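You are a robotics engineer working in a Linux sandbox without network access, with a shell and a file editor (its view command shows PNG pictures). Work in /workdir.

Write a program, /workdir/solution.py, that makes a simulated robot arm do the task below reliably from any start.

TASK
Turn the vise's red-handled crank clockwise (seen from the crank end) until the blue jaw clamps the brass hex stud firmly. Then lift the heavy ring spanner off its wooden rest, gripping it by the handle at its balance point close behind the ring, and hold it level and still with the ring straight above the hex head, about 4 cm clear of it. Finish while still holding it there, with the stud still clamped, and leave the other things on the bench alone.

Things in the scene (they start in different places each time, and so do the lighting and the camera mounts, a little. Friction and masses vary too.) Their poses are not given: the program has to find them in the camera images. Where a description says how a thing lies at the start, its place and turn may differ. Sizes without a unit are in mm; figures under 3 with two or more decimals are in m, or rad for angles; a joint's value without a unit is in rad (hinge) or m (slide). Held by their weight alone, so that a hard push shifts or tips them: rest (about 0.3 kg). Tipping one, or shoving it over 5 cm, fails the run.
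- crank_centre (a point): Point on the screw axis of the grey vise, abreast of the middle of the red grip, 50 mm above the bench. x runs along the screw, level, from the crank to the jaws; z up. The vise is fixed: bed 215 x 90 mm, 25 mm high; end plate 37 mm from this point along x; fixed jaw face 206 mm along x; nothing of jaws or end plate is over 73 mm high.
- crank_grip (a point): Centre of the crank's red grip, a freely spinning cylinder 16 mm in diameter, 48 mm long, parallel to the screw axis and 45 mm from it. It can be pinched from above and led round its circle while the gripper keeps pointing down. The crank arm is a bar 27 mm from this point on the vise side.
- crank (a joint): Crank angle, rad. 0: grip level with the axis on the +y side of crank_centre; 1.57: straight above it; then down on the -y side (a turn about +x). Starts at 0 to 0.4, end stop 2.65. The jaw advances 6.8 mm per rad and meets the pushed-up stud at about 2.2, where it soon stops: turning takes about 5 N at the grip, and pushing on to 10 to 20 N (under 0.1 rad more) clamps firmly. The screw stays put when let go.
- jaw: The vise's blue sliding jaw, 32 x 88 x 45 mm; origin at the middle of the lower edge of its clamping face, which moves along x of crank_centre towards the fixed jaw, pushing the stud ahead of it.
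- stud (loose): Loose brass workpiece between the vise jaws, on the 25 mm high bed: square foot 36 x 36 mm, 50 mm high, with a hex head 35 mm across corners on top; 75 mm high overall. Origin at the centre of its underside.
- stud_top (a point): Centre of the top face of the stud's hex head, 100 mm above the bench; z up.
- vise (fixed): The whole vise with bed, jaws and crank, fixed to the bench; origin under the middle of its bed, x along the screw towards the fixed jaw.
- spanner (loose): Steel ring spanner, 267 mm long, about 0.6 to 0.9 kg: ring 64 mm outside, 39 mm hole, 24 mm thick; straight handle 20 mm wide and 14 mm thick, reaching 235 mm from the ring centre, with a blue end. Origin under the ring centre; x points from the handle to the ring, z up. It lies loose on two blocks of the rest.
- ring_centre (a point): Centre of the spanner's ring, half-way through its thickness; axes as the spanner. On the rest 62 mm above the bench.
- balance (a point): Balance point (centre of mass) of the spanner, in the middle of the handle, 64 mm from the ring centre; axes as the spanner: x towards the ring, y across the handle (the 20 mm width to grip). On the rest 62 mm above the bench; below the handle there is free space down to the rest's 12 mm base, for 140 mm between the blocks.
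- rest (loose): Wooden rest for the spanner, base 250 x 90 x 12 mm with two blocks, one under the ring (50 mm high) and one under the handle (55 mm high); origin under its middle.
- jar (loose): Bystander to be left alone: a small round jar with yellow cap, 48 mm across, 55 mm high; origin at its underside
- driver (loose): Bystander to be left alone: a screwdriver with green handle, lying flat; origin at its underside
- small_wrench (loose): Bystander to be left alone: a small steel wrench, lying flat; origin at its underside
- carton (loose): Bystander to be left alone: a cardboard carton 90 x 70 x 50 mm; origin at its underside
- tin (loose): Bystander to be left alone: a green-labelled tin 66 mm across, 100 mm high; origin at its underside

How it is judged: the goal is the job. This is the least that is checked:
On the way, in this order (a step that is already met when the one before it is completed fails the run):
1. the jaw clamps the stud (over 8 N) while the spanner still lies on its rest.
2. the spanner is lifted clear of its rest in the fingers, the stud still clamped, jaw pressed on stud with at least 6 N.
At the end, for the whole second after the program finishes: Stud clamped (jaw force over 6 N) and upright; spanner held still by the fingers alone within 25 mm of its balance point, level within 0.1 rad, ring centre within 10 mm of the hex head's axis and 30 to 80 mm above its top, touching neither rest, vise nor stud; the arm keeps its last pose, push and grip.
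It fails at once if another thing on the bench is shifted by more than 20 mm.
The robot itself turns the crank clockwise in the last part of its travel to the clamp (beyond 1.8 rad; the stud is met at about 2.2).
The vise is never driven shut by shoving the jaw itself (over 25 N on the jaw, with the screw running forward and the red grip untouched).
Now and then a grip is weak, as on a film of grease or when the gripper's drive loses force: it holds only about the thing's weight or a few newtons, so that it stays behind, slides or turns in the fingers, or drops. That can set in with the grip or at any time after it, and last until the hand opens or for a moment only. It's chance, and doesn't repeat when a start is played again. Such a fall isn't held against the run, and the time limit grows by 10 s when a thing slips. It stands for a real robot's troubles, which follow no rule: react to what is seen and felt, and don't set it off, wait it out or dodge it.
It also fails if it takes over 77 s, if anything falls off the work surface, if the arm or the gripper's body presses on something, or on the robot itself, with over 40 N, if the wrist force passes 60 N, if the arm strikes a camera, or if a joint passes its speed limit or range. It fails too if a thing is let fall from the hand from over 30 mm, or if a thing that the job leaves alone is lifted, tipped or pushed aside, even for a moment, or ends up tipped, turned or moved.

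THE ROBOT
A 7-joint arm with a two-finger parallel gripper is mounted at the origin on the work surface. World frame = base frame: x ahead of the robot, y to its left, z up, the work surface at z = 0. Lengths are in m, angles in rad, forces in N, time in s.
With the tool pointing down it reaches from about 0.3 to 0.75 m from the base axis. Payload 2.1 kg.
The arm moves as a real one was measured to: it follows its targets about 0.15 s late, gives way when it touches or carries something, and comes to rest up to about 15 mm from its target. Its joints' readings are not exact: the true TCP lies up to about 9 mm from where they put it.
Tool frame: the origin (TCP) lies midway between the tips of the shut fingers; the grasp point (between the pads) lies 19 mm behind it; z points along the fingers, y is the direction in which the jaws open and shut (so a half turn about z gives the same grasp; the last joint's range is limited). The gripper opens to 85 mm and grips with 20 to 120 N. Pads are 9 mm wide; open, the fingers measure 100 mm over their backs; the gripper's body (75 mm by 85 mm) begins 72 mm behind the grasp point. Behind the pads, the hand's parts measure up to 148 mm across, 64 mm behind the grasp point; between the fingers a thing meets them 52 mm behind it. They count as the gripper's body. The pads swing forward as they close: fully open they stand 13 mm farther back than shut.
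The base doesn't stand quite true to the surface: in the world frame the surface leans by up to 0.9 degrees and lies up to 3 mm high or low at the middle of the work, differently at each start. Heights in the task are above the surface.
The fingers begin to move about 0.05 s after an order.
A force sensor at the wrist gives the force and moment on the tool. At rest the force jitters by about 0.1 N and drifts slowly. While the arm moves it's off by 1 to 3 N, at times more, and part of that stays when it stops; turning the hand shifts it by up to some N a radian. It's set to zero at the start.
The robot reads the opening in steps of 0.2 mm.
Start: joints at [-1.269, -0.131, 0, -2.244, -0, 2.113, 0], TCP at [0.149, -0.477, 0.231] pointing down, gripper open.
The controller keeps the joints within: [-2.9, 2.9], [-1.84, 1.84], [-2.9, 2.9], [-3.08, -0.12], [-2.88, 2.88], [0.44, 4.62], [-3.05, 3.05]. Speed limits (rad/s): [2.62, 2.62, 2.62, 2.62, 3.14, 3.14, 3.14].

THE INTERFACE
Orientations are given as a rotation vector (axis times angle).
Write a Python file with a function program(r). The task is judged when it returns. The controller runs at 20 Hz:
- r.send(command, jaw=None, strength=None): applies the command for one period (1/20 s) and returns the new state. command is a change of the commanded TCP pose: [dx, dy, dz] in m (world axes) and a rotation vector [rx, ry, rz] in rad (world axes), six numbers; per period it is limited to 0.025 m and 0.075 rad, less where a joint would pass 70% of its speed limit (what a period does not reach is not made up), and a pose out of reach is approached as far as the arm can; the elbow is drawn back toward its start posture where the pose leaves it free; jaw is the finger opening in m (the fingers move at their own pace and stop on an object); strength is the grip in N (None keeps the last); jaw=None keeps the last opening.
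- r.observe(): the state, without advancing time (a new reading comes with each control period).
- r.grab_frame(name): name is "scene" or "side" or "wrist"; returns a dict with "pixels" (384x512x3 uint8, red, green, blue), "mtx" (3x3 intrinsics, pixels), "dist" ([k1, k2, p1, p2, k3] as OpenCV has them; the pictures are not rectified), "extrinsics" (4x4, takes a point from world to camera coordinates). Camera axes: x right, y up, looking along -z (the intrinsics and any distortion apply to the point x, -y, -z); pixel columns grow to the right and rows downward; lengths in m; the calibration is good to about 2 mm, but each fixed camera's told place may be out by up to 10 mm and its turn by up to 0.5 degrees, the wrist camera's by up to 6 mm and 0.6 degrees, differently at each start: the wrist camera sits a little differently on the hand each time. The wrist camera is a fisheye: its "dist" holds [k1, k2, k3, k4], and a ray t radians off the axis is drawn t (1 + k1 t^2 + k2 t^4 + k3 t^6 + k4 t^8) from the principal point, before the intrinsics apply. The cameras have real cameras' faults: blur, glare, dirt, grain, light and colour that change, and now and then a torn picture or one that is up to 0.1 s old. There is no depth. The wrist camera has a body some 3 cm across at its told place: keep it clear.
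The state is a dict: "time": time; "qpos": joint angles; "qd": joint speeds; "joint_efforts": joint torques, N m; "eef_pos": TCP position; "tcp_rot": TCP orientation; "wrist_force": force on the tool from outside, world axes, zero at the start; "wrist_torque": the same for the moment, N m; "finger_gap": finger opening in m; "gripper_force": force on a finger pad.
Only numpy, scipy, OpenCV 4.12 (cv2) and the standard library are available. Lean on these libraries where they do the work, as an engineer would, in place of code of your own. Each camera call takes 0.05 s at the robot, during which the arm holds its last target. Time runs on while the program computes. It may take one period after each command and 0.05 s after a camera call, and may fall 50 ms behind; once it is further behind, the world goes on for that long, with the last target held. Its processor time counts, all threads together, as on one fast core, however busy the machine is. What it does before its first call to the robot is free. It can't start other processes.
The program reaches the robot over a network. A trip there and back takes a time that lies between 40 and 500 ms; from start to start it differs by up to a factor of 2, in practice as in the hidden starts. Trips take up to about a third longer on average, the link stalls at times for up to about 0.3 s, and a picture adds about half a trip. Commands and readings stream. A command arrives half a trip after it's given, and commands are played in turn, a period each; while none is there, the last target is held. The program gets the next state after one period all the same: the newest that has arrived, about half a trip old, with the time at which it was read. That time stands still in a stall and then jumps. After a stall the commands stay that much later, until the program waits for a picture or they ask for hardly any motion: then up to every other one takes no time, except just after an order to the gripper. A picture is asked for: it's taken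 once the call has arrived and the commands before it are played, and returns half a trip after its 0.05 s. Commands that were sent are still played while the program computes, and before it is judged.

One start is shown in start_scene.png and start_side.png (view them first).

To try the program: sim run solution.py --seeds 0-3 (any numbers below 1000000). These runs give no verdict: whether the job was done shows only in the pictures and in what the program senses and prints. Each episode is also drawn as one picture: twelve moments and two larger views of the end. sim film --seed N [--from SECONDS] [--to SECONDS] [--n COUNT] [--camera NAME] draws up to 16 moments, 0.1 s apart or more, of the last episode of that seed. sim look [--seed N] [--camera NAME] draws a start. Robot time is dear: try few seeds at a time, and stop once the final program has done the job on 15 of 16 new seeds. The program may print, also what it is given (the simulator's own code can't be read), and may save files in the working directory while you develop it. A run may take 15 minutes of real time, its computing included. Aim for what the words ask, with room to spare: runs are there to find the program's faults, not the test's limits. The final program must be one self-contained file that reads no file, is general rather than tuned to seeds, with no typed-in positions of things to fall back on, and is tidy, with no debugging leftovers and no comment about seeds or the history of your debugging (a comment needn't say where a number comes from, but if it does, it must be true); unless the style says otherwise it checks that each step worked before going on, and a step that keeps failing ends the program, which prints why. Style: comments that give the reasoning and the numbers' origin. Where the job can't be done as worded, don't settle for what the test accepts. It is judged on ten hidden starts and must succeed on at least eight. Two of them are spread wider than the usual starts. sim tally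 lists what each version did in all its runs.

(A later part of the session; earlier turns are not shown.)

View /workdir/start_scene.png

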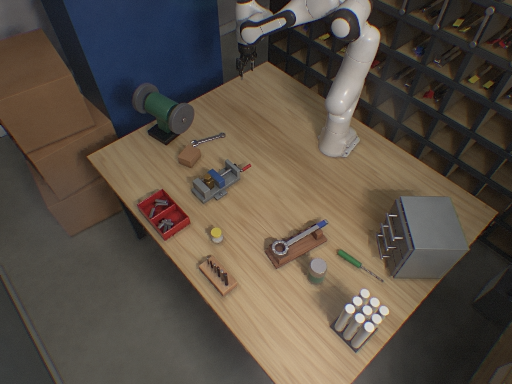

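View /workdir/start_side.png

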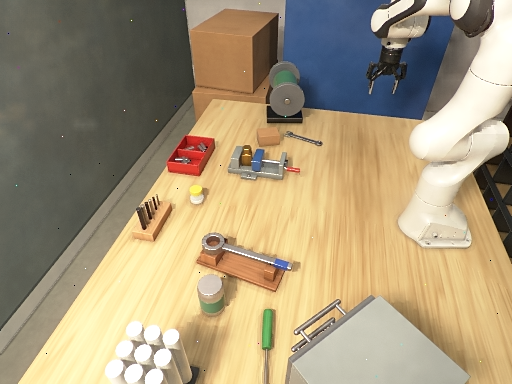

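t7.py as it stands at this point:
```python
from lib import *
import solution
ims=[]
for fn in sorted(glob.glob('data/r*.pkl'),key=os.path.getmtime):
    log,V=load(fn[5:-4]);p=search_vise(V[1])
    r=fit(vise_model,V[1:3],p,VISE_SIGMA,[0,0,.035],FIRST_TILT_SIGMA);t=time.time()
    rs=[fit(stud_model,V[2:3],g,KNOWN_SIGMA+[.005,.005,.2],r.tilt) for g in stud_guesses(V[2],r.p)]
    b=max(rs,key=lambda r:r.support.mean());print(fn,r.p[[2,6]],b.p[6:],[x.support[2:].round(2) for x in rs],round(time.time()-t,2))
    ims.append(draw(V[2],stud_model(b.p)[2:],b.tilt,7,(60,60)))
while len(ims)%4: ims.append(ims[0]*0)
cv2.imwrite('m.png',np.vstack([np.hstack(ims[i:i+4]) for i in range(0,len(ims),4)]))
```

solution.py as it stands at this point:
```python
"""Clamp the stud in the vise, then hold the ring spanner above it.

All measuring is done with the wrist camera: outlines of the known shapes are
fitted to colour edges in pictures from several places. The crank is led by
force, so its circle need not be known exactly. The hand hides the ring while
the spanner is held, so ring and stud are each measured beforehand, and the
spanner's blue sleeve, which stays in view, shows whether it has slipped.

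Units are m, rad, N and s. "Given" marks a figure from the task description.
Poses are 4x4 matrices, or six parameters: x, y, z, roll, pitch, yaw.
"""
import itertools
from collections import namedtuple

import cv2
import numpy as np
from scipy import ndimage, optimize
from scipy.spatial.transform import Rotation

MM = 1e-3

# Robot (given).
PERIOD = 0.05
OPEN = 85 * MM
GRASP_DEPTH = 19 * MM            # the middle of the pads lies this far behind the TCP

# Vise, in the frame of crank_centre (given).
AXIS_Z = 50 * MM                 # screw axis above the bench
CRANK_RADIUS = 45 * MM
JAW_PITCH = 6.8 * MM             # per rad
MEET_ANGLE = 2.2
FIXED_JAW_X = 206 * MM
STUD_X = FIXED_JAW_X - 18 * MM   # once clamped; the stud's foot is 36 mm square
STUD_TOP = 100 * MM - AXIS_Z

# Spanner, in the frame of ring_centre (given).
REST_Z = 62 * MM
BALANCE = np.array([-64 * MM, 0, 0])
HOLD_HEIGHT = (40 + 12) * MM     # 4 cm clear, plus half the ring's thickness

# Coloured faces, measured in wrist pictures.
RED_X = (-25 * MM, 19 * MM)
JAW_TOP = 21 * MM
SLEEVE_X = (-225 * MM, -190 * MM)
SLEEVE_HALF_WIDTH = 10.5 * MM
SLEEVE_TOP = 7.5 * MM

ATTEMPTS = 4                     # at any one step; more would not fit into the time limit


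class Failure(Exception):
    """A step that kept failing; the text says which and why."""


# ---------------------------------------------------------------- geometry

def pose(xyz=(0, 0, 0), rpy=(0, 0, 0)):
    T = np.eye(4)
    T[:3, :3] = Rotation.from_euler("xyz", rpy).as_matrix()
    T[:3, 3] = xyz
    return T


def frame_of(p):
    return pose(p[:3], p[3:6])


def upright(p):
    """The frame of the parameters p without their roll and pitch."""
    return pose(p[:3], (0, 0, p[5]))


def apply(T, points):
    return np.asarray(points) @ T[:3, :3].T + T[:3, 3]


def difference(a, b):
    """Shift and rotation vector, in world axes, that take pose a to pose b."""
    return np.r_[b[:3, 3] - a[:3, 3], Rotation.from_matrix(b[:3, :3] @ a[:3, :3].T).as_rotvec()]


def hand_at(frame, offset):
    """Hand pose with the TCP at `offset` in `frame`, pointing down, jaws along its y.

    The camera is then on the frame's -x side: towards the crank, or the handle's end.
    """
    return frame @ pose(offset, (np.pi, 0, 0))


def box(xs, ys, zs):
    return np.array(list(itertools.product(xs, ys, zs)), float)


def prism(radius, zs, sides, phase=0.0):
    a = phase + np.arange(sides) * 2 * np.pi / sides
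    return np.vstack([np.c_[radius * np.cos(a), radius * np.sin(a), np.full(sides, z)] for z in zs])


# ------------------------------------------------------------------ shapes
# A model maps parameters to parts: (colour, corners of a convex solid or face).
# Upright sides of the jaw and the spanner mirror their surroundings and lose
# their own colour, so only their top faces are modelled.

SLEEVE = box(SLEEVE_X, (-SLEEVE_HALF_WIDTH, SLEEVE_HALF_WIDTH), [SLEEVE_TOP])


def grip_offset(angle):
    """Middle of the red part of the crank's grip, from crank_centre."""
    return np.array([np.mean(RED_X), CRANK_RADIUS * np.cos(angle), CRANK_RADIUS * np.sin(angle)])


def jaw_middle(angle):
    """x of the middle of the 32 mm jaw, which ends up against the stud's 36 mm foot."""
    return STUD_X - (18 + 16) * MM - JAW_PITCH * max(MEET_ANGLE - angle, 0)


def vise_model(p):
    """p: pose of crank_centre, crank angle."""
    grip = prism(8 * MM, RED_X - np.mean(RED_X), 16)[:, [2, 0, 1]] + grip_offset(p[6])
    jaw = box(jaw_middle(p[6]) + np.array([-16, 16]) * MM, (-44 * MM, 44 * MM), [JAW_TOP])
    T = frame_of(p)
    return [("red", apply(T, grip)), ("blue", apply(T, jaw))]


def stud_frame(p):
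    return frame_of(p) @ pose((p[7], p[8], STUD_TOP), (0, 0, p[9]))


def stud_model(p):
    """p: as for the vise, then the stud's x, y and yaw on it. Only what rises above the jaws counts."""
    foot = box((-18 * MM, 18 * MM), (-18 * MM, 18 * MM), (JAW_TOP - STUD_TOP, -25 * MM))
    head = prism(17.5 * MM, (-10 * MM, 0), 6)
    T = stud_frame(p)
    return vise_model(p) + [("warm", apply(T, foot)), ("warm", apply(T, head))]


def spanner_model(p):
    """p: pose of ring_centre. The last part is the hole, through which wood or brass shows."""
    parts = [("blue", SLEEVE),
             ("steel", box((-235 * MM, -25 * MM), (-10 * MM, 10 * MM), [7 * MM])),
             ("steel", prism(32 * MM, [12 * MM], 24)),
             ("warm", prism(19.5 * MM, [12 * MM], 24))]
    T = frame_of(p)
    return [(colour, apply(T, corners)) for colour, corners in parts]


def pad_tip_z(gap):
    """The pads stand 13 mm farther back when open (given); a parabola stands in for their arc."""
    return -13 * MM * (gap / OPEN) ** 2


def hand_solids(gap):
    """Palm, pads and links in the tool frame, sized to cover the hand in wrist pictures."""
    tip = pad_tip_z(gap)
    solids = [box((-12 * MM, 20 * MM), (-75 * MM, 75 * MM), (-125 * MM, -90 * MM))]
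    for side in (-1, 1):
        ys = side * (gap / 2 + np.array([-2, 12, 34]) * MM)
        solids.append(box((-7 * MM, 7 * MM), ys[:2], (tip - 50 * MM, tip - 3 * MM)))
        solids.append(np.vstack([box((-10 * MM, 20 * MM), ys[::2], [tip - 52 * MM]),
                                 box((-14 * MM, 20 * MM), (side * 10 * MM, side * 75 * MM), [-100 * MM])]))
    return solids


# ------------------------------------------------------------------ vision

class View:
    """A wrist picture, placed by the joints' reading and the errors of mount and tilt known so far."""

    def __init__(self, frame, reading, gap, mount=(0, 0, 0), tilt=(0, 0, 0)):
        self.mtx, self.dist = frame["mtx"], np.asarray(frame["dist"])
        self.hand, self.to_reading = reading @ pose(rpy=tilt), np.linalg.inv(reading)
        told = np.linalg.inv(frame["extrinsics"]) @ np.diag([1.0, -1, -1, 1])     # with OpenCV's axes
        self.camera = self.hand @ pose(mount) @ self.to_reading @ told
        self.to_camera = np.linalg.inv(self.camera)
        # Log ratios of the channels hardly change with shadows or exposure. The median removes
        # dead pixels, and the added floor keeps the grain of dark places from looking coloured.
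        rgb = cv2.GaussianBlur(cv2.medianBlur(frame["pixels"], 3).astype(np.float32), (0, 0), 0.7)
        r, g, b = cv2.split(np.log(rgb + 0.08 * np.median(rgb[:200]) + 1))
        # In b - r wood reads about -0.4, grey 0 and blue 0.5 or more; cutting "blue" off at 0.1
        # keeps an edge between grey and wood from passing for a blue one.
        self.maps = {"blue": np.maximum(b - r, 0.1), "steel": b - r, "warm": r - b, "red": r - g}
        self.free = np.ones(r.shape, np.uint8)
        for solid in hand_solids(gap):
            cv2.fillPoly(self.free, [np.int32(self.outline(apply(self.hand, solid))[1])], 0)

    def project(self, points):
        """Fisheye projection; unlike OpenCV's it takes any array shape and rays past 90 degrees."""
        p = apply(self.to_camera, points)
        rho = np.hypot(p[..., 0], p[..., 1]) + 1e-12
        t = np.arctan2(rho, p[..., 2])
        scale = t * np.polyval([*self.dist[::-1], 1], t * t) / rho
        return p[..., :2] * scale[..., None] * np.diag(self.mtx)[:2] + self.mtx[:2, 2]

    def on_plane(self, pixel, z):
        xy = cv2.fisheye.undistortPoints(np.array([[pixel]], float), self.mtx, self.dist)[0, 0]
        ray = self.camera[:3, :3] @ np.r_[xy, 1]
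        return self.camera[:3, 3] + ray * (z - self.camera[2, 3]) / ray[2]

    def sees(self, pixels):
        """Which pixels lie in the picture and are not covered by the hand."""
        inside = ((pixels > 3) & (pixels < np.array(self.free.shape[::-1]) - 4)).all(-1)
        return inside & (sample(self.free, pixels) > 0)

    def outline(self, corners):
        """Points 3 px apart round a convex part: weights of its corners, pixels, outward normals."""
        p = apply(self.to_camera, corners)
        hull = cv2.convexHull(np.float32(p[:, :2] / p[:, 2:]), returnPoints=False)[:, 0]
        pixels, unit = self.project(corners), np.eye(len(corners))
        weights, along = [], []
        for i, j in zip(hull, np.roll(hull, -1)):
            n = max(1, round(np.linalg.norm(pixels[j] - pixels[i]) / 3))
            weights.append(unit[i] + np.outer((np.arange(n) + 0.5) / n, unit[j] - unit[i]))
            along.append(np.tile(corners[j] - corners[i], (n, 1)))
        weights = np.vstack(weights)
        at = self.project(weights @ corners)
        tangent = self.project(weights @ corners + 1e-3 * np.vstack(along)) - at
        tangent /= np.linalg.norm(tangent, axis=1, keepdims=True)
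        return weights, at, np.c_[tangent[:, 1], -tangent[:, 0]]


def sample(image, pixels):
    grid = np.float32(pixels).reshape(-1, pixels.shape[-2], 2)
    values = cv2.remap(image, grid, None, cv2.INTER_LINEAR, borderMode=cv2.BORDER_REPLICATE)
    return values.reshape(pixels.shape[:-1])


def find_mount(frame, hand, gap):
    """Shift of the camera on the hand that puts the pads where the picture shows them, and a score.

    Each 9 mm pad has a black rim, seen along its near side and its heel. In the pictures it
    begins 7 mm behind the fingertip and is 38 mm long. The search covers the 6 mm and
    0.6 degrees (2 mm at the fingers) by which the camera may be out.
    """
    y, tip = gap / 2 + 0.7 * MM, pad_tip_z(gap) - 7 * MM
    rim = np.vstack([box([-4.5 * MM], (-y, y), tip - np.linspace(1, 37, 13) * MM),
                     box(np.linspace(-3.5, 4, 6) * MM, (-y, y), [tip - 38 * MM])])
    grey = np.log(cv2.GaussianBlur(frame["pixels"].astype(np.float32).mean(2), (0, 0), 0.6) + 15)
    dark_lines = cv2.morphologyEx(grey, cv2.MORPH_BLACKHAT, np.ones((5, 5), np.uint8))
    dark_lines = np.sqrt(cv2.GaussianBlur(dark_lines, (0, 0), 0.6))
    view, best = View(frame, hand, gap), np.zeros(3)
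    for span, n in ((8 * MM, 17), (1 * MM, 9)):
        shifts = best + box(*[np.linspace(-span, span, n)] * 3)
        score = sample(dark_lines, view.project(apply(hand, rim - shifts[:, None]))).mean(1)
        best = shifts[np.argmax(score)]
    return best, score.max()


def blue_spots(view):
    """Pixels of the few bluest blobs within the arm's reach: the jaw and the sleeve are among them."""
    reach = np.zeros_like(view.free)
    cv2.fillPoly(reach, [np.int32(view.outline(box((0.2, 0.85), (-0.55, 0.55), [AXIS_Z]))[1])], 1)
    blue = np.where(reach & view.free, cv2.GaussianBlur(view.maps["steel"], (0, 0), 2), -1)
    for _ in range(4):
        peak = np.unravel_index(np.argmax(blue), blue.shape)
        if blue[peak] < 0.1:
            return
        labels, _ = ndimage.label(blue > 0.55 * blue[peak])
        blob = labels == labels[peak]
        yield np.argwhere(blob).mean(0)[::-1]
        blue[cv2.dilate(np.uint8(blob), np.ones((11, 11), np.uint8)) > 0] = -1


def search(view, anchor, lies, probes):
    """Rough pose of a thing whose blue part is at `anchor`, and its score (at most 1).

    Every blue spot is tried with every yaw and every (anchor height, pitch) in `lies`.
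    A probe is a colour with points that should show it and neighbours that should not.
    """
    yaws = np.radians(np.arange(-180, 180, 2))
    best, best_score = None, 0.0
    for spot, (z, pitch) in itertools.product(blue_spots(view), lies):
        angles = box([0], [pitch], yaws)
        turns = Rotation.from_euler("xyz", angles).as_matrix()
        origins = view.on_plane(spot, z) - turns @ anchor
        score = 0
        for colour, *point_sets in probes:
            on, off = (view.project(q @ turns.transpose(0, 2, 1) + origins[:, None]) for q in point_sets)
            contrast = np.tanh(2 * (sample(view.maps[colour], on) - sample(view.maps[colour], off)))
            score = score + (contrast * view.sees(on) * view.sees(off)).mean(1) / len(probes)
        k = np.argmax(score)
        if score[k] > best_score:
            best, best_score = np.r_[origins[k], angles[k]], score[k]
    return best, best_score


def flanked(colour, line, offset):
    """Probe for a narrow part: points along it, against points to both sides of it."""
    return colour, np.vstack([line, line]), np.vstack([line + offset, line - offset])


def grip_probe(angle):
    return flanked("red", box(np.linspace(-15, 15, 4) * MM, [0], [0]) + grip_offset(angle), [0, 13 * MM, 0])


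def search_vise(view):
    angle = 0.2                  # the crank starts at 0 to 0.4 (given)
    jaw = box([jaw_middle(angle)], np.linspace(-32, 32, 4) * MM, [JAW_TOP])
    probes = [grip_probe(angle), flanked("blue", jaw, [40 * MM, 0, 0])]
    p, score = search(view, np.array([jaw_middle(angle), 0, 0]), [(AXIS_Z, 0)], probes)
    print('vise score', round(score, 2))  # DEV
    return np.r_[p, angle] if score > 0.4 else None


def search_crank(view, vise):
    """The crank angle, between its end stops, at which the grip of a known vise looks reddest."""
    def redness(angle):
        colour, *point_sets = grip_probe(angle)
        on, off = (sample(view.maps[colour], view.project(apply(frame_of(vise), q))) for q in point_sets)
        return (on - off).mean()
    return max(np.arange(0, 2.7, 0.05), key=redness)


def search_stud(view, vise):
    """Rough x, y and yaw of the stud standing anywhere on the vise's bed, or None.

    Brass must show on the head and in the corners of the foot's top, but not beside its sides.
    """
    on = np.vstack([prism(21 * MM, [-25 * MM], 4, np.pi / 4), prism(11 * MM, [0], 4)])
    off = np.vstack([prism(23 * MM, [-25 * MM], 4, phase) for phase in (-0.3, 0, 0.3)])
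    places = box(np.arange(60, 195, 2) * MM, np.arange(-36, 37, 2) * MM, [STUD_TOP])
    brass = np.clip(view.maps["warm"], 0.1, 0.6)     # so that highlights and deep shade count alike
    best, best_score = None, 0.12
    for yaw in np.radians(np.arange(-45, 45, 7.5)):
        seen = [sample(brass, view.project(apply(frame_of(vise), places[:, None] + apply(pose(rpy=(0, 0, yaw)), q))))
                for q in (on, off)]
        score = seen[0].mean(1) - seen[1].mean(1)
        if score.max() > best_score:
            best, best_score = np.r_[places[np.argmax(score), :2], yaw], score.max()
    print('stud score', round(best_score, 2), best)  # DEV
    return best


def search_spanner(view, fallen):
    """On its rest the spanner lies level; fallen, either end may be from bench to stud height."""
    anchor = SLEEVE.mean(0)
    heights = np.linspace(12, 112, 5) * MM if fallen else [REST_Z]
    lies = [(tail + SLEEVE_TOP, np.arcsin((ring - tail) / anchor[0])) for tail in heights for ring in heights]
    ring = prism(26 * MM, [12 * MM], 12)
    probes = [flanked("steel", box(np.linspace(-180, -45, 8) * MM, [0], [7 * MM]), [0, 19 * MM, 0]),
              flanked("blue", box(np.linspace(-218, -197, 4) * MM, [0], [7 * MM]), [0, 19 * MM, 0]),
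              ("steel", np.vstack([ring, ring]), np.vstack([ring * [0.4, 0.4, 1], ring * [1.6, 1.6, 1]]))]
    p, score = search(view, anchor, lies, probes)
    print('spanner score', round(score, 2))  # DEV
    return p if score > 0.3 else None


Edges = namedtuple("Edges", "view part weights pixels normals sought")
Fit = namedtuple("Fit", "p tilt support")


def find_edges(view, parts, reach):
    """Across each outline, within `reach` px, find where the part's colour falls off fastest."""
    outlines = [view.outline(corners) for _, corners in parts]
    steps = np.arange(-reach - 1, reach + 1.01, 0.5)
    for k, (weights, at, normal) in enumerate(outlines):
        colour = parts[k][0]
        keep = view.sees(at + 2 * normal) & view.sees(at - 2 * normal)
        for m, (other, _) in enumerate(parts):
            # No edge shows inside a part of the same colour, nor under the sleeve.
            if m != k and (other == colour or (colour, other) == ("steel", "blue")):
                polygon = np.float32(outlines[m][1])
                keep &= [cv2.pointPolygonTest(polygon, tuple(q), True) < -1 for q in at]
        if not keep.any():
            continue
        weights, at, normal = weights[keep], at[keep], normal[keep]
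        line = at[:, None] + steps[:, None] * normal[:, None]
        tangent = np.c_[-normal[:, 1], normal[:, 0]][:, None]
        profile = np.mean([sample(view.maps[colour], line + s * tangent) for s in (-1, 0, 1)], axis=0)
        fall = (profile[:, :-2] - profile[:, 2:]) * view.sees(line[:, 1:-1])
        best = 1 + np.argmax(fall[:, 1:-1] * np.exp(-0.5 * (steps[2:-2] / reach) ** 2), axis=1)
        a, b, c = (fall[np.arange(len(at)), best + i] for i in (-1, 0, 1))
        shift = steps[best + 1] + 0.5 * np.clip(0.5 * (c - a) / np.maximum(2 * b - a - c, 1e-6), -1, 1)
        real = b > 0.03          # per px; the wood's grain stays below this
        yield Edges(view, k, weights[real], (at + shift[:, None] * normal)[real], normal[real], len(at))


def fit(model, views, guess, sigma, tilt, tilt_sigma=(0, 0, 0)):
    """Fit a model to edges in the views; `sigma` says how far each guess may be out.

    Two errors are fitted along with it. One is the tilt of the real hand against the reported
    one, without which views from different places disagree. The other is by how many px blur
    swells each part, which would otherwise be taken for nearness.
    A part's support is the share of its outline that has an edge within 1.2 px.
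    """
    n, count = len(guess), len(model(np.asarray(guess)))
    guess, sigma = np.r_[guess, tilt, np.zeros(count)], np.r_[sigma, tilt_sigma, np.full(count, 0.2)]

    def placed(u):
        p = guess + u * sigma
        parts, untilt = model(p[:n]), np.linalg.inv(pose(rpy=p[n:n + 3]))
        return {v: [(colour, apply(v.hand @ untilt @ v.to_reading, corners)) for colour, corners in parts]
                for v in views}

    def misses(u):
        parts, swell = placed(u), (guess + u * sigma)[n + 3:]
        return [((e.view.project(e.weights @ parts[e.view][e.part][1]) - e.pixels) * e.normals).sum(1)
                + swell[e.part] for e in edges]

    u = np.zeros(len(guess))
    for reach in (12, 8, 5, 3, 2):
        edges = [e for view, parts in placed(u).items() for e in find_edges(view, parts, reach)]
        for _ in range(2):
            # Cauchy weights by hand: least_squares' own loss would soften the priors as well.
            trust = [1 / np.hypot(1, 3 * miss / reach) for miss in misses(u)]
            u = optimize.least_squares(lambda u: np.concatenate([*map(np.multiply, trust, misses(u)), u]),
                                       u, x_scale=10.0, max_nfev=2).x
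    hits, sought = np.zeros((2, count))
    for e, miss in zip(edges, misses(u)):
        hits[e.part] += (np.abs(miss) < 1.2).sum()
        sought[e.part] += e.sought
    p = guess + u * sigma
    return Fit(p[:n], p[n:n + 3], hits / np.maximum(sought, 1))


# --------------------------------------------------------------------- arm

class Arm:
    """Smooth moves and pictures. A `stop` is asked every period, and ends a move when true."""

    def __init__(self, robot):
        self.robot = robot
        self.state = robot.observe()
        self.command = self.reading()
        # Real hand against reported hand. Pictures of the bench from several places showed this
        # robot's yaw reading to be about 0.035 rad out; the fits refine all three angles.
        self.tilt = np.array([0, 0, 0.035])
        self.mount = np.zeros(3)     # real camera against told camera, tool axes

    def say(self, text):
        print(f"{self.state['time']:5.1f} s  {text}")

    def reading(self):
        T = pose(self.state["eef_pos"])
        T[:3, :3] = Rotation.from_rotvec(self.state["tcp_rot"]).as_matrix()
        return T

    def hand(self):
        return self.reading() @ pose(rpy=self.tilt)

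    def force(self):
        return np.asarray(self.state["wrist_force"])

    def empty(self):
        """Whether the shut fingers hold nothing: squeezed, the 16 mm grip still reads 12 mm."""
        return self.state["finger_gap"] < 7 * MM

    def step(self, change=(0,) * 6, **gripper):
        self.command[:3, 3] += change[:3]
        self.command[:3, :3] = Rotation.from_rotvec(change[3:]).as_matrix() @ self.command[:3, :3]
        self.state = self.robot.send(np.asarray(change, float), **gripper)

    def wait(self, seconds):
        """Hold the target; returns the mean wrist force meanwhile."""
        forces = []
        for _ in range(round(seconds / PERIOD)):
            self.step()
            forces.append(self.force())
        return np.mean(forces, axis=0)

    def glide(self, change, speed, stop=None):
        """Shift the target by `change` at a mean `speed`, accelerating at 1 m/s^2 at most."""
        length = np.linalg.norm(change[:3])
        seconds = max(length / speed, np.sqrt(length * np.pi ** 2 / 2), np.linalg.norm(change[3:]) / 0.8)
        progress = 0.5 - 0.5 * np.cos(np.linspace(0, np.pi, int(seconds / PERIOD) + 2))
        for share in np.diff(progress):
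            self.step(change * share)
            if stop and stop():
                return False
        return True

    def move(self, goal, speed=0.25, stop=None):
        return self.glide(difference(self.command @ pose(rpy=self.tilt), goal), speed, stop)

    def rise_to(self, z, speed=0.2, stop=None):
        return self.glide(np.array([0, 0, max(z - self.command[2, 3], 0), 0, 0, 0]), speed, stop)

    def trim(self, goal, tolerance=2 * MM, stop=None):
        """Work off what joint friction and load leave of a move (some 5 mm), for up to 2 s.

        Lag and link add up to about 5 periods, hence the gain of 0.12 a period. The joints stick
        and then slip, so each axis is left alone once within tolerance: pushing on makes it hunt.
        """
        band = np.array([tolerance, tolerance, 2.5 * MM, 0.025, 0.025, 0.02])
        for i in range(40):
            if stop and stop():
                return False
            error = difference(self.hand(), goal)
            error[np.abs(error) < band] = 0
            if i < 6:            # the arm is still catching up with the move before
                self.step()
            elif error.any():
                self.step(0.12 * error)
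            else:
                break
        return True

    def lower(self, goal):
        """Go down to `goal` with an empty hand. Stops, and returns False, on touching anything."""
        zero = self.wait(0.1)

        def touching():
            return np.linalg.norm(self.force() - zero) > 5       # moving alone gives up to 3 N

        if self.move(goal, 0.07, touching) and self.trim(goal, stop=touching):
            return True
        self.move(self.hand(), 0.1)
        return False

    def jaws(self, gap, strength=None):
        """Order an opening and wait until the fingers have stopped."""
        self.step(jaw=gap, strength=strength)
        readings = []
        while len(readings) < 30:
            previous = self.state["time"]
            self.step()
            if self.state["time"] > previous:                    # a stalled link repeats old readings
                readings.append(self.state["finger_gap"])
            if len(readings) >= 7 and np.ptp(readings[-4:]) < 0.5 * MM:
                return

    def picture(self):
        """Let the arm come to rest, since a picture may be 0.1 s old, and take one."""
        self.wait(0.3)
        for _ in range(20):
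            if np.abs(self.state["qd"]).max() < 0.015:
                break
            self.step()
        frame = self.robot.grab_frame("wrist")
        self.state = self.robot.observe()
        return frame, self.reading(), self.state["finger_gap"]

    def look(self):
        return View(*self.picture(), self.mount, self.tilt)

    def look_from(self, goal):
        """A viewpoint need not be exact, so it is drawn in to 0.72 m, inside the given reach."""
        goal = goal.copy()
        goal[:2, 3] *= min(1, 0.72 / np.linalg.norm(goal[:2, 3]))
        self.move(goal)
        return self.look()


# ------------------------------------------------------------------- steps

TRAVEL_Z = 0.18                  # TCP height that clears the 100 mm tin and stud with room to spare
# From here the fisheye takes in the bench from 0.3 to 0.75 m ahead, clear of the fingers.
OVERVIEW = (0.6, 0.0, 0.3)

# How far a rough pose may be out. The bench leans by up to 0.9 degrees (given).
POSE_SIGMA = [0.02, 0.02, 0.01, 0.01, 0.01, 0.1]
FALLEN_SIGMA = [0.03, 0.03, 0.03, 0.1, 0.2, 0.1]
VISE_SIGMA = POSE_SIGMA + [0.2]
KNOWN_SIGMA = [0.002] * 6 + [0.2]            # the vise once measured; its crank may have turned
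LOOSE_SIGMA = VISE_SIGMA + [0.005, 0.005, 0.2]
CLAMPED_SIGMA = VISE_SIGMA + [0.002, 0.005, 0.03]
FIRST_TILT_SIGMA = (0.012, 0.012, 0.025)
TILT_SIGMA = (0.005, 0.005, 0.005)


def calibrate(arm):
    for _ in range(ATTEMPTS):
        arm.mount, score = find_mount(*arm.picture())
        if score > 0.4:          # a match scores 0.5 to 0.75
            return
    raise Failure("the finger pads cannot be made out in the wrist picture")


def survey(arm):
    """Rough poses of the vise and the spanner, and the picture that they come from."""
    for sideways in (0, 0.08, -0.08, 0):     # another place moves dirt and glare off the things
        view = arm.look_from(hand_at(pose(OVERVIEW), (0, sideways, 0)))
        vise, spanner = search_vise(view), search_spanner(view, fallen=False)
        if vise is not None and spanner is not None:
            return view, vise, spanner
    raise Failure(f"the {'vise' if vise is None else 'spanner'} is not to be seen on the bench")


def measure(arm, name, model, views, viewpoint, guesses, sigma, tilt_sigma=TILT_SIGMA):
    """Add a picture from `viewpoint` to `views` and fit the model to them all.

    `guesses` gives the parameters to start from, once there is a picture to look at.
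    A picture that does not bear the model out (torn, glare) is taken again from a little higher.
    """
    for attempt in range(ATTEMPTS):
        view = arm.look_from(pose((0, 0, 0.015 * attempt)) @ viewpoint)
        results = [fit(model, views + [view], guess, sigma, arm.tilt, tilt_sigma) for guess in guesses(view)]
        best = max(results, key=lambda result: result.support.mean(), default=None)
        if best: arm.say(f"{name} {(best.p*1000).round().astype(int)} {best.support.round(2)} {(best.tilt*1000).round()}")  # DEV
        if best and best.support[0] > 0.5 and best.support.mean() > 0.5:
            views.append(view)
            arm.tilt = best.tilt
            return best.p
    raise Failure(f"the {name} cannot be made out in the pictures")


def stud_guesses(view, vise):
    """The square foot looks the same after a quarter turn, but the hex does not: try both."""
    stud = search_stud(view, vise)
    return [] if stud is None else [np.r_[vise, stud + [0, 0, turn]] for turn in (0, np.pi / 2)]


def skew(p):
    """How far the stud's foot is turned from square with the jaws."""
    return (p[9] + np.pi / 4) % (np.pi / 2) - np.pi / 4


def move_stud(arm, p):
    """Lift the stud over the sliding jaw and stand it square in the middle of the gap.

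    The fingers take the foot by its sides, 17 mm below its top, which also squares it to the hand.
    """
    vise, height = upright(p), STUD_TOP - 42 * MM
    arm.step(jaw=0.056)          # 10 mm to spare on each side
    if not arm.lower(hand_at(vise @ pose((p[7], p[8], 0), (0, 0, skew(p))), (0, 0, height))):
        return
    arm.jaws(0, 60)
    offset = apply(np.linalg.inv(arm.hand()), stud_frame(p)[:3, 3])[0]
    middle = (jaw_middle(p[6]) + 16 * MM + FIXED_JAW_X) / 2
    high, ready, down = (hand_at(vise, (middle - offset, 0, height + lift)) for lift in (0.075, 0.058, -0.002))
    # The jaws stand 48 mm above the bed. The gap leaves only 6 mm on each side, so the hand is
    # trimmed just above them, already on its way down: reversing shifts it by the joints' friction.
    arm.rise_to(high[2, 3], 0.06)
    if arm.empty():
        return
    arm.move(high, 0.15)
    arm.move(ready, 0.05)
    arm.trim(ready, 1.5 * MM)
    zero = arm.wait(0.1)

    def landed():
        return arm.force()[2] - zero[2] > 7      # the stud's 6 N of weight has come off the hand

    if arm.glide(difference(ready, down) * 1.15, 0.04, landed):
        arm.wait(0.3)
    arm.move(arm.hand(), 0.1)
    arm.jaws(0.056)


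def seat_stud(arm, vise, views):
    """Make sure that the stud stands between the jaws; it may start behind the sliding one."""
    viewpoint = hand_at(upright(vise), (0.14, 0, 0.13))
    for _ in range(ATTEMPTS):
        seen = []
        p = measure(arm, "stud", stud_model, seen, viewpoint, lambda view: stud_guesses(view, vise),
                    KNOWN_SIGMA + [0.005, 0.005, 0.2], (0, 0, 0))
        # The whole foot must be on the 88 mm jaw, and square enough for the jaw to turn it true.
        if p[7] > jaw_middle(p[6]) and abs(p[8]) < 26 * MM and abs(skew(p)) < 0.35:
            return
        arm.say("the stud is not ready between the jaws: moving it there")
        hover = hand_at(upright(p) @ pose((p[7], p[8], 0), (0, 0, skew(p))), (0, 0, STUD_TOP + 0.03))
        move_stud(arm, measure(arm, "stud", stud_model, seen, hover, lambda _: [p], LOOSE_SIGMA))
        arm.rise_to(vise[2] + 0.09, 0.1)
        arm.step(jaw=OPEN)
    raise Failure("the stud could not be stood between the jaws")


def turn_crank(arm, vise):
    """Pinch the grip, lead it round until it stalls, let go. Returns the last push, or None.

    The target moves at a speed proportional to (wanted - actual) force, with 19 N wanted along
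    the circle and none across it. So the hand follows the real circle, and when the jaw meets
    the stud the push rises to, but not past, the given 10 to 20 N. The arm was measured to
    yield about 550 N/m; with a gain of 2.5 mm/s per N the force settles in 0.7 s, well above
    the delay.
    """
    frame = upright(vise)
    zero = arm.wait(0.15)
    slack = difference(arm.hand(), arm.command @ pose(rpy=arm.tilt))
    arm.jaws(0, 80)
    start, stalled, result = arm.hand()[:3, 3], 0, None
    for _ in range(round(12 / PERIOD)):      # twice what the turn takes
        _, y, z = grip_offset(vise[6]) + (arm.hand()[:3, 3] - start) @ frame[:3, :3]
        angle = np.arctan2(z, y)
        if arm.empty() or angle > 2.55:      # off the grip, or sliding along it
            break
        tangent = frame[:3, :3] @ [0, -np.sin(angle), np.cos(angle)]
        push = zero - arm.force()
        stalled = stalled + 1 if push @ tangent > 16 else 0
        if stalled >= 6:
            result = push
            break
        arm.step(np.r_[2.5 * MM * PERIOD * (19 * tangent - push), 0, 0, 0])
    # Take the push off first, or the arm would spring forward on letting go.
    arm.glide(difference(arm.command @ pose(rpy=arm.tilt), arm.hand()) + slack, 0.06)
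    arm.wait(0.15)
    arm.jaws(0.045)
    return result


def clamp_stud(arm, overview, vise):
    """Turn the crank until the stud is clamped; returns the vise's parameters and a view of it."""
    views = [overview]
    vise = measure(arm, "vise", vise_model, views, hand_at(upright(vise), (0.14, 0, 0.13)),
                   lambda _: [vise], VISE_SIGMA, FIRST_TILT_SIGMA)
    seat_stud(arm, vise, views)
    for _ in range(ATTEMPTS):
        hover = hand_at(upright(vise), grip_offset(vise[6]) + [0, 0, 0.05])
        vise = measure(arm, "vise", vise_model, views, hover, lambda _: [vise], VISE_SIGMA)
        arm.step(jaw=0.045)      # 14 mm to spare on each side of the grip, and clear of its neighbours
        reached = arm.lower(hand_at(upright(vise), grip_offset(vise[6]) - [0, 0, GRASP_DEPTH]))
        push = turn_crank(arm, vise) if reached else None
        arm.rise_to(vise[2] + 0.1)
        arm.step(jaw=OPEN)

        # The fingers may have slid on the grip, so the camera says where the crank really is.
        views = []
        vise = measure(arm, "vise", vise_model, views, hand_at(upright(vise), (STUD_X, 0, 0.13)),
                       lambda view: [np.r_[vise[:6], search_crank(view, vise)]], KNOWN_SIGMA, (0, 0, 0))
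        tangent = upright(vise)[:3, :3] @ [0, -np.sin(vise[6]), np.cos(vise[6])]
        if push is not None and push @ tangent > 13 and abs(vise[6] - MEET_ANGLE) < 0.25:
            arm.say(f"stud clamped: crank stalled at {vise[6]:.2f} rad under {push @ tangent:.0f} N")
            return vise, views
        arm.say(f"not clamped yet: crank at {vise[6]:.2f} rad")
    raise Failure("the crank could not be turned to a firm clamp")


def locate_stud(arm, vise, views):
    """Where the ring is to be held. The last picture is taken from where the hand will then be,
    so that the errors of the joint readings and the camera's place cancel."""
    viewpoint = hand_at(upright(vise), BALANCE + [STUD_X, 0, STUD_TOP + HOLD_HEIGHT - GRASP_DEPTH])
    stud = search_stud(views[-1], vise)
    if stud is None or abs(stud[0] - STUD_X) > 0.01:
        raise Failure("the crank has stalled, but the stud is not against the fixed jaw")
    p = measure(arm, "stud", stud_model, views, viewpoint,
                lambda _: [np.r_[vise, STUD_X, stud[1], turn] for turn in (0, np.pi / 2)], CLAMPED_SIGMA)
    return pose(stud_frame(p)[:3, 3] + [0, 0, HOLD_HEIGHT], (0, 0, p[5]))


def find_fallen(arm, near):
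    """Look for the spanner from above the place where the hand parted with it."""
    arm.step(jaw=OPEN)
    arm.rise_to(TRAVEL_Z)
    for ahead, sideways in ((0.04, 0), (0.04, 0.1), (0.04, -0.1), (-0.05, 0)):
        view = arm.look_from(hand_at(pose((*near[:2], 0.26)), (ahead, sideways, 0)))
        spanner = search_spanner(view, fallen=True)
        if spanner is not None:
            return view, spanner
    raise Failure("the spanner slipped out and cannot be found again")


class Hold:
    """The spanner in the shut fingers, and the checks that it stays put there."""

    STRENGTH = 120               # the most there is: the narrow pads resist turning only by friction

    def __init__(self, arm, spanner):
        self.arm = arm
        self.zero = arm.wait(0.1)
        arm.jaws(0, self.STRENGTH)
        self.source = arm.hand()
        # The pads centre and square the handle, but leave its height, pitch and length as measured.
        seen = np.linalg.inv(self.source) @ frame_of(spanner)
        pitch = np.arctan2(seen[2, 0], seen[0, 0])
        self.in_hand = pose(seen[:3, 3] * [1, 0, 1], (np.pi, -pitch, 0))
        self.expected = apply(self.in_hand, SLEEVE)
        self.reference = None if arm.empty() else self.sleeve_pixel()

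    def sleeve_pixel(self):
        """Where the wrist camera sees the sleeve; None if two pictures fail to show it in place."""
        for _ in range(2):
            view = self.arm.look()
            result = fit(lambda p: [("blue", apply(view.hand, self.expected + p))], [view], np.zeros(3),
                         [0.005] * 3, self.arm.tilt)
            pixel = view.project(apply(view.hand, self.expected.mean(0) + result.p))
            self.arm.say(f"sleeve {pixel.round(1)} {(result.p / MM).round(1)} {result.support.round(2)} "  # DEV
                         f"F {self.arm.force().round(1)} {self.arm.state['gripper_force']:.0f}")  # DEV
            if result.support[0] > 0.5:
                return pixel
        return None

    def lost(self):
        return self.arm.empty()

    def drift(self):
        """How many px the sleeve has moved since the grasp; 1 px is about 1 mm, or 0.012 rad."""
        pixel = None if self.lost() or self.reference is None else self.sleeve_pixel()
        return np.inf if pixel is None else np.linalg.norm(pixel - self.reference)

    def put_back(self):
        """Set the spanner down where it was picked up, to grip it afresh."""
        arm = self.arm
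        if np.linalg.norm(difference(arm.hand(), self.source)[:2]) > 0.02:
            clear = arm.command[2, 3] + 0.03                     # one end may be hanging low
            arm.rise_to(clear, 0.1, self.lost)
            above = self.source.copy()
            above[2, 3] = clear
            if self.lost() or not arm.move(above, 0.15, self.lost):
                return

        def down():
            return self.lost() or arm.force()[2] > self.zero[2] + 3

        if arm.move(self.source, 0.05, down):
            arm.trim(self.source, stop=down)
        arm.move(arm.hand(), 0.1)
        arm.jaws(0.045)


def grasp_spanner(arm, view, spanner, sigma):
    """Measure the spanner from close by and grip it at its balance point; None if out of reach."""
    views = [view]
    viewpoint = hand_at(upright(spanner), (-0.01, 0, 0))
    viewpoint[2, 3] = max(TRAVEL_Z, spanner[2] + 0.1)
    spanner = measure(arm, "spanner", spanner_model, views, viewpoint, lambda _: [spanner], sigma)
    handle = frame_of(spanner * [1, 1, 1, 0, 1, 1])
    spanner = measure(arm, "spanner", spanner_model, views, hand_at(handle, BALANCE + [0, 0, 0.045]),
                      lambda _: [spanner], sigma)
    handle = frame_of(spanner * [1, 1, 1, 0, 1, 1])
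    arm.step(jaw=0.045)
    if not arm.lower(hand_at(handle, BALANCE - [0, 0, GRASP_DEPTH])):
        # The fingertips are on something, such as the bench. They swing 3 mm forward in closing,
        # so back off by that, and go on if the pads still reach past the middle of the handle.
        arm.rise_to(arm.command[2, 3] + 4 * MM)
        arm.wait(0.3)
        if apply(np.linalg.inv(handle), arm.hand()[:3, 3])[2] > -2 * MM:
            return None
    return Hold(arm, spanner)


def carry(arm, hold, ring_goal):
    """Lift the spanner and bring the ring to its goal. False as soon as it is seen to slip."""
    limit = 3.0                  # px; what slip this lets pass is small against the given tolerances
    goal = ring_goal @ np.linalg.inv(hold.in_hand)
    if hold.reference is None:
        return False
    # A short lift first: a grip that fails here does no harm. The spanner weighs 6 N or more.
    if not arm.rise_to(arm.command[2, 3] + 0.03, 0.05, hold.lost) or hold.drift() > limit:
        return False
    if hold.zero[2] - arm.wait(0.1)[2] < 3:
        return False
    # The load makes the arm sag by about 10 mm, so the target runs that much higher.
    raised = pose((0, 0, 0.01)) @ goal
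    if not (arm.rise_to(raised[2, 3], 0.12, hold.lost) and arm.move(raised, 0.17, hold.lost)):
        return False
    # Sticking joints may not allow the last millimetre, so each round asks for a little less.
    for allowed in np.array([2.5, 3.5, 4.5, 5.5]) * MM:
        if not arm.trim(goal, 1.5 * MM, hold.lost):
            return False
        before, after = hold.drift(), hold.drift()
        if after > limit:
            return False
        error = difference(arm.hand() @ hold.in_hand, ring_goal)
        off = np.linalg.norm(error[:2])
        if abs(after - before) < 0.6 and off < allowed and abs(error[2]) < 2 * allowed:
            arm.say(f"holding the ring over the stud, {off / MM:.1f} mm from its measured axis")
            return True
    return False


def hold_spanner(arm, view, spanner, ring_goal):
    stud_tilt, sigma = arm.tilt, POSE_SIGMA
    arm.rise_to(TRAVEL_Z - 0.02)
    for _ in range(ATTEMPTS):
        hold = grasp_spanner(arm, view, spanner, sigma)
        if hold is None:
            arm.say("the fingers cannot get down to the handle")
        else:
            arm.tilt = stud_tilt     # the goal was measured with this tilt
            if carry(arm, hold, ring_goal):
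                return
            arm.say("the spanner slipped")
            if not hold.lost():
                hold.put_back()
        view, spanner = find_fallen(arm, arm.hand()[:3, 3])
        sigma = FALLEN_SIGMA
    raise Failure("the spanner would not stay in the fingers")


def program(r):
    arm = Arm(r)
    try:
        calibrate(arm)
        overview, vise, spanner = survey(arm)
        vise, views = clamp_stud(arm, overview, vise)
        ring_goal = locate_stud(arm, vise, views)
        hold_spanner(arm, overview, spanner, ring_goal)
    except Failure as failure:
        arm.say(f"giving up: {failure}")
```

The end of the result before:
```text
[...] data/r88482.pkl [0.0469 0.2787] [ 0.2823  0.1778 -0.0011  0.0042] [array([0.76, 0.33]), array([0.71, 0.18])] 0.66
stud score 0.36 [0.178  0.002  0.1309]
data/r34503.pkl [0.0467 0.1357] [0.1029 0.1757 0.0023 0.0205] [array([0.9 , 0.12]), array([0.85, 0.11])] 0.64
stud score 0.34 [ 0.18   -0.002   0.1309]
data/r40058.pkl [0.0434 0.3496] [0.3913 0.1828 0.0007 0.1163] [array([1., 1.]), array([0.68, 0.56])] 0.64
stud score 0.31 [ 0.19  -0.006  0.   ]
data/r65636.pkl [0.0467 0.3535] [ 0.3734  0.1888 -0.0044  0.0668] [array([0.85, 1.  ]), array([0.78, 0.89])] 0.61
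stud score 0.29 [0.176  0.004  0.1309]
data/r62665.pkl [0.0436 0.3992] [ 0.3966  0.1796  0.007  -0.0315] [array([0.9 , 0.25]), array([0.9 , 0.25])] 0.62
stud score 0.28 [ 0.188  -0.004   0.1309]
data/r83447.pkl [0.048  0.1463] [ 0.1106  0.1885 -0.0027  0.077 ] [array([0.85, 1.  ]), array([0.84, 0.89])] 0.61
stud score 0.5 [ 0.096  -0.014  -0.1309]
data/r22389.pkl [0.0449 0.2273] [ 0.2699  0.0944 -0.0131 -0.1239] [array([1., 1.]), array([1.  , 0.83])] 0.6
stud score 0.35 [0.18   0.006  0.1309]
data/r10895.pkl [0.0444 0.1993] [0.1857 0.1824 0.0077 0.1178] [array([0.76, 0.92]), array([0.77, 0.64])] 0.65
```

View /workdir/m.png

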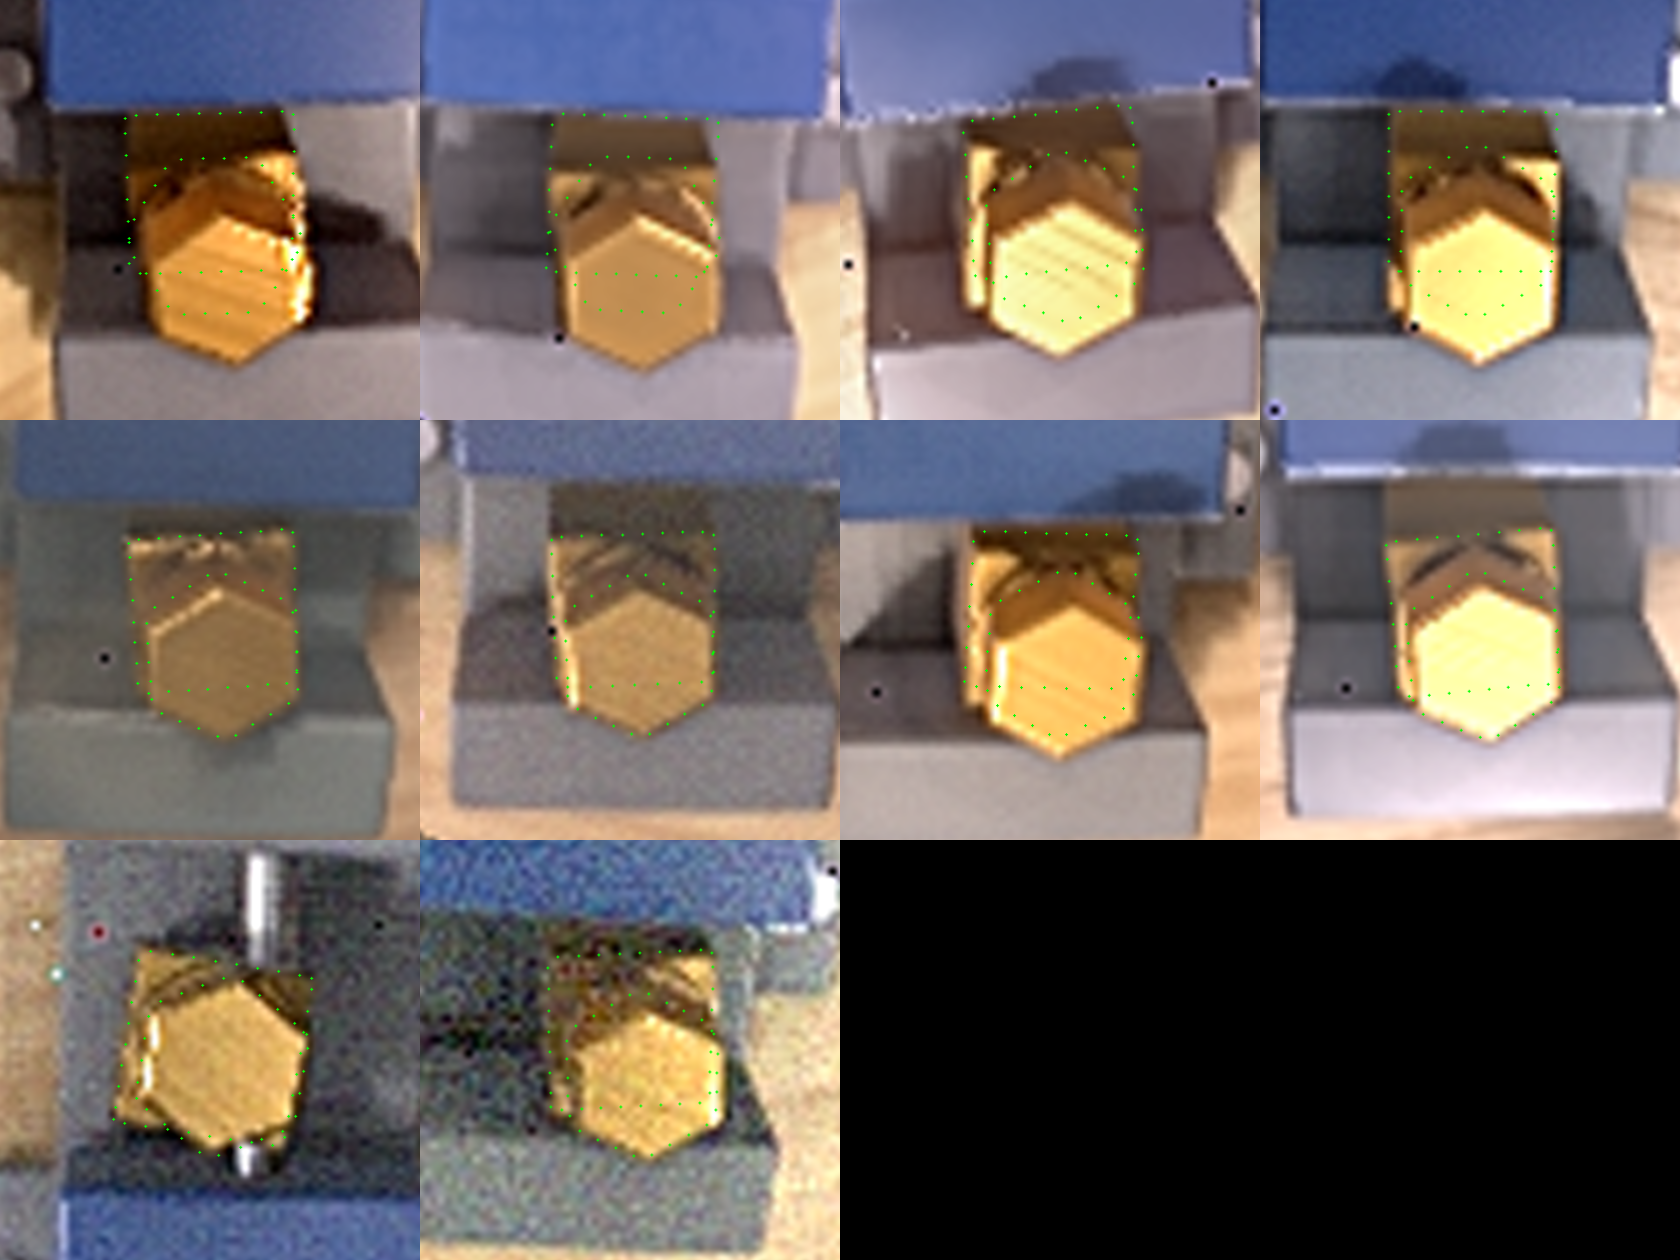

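```bash
cd /workdir; cat > ed.py <<'E'
s=open('solution.py').read()
def rep(a,b):
    global s
    assert s.count(a)==1,(s.count(a),a)
    s=s.replace(a,b)
def cut(a,b,new):
    global s
    i=s.index(a);j=s.index(b,i);s=s[:i]+new+s[j:]
def save(): open('solution.py','w').write(s)
E
python3 - <<'E'
from ed import *
cut('    """p: as for the vise, then the stud','    head = prism','''    """p: as for the vise, then the stud's x, y and yaw on it, and how far down its foot shows brass."""
    foot = box((-18 * MM, 18 * MM), (-18 * MM, 18 * MM), (-25 * MM - p[10], -25 * MM))
''')
cut("    Brass must show on the head","    places =",'''    Brass must show on the head and in the corners of the foot's top, but not beside the foot,
    nor beyond the head on the side away from the camera.
    """
    on = np.vstack([prism(21 * MM, [-25 * MM], 4, np.pi / 4), prism(13 * MM, [0], 8)])
    off = np.vstack([prism(23 * MM, [-25 * MM], 4, phase) for phase in (-0.3, 0, 0.3)]
                    + [prism(22 * MM, [0], 16)[[-2, -1, 0, 1, 2]]])
''')
rep("[np.r_[vise, stud + [0, 0, turn]] for","[np.r_[vise, stud + [0, 0, turn], 0.015] for")
rep("KNOWN_SIGMA + [0.005, 0.005, 0.2], (0, 0, 0))","KNOWN_SIGMA + LOOSE_SIGMA, (0, 0, 0))")
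rep("lambda _: [p], LOOSE_SIGMA))","lambda _: [p], KNOWN_SIGMA + LOOSE_SIGMA))")
rep("LOOSE_SIGMA = VISE_SIGMA + [0.005, 0.005, 0.2]\nCLAMPED_SIGMA = VISE_SIGMA + [0.002, 0.005, 0.03]","LOOSE_SIGMA = [0.003, 0.003, 0.2, 0.03]      # the stud's own parameters\nCLAMPED_SIGMA = [0.002, 0.005, 0.03, 0.001]")
rep('''    p = measure(arm, "stud", stud_model, views, viewpoint,
                lambda _: [np.r_[vise, STUD_X, stud[1], turn] for turn in (0, np.pi / 2)], CLAMPED_SIGMA)
''','''    # The foot is now square with the jaws, and stands 4 mm proud of them.
    guesses = [np.r_[vise, STUD_X, stud[1], turn, 4 * MM] for turn in (0, np.pi / 2)]
    p = measure(arm, "stud", stud_model, views, viewpoint, lambda _: guesses, VISE_SIGMA + CLAMPED_SIGMA)
''')
save()
E
sed -i 's/KNOWN_SIGMA+\[.005,.005,.2\]/KNOWN_SIGMA+LOOSE_SIGMA/' t7.py; python3 t7.py | grep -v "vise score"
```

```text
stud score 0.24 [ 0.188  -0.006   0.2618]
data/r89963.pkl [0.0465 0.1056] [ 0.1238  0.1871 -0.0048  0.2167  0.0345] [array([0.74, 0.9 ]), array([0.9 , 0.75])] 0.61
stud score 0.34 [0.184  0.004  0.1309]
data/r59454.pkl [0.0439 0.1957] [0.1444 0.1868 0.0058 0.11   0.0405] [array([1., 1.]), array([1., 1.])] 0.68
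stud score 0.24 [ 0.18  -0.002  0.   ]
data/r88482.pkl [0.0469 0.2787] [ 0.2418  0.1855 -0.0014 -0.0892  0.0271] [array([0.87, 0.92]), array([0.86, 0.82])] 0.67
stud score 0.32 [0.186 0.002 0.   ]
data/r34503.pkl [0.0467 0.1357] [ 0.0937  0.1862  0.0028 -0.027   0.0421] [array([1.  , 0.89]), array([0.96, 0.8 ])] 0.7
stud score 0.38 [ 0.18   -0.002   0.1309]
data/r40058.pkl [0.0434 0.3496] [0.3928 0.1831 0.0005 0.099  0.0226] [array([1., 1.]), array([1., 1.])] 0.72
stud score 0.37 [ 0.188 -0.006  0.   ]
data/r65636.pkl [0.0467 0.3535] [ 0.3691  0.1885 -0.0046  0.0459  0.0361] [array([1., 1.]), array([1.  , 0.91])] 0.67
stud score 0.27 [0.18  0.004 0.   ]
data/r62665.pkl [0.0436 0.3992] [ 0.4004  0.1843  0.0076 -0.0214  0.0199] [array([0.91, 0.92]), array([0.91, 0.73])] 0.67
stud score 0.32 [ 0.186  -0.004   0.1309]
data/r83447.pkl [0.048  0.1463] [ 0.1072  0.1886 -0.0025  0.0343  0.046 ] [array([1., 1.]), array([0.96, 0.91])] 0.71
stud score 0.5 [ 0.096  -0.014  -0.1309]
data/r22389.pkl [0.0449 0.2273] [ 0.2808  0.0948 -0.0131 -0.1216  0.0104] [array([1., 1.]), array([1.  , 0.83])] 0.65
stud score 0.38 [0.18   0.006  0.1309]
data/r10895.pkl [0.0444 0.1993] [0.1836 0.183  0.0081 0.0675 0.025 ] [array([0.95, 1.  ]), array([0.95, 0.64])] 0.7
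```

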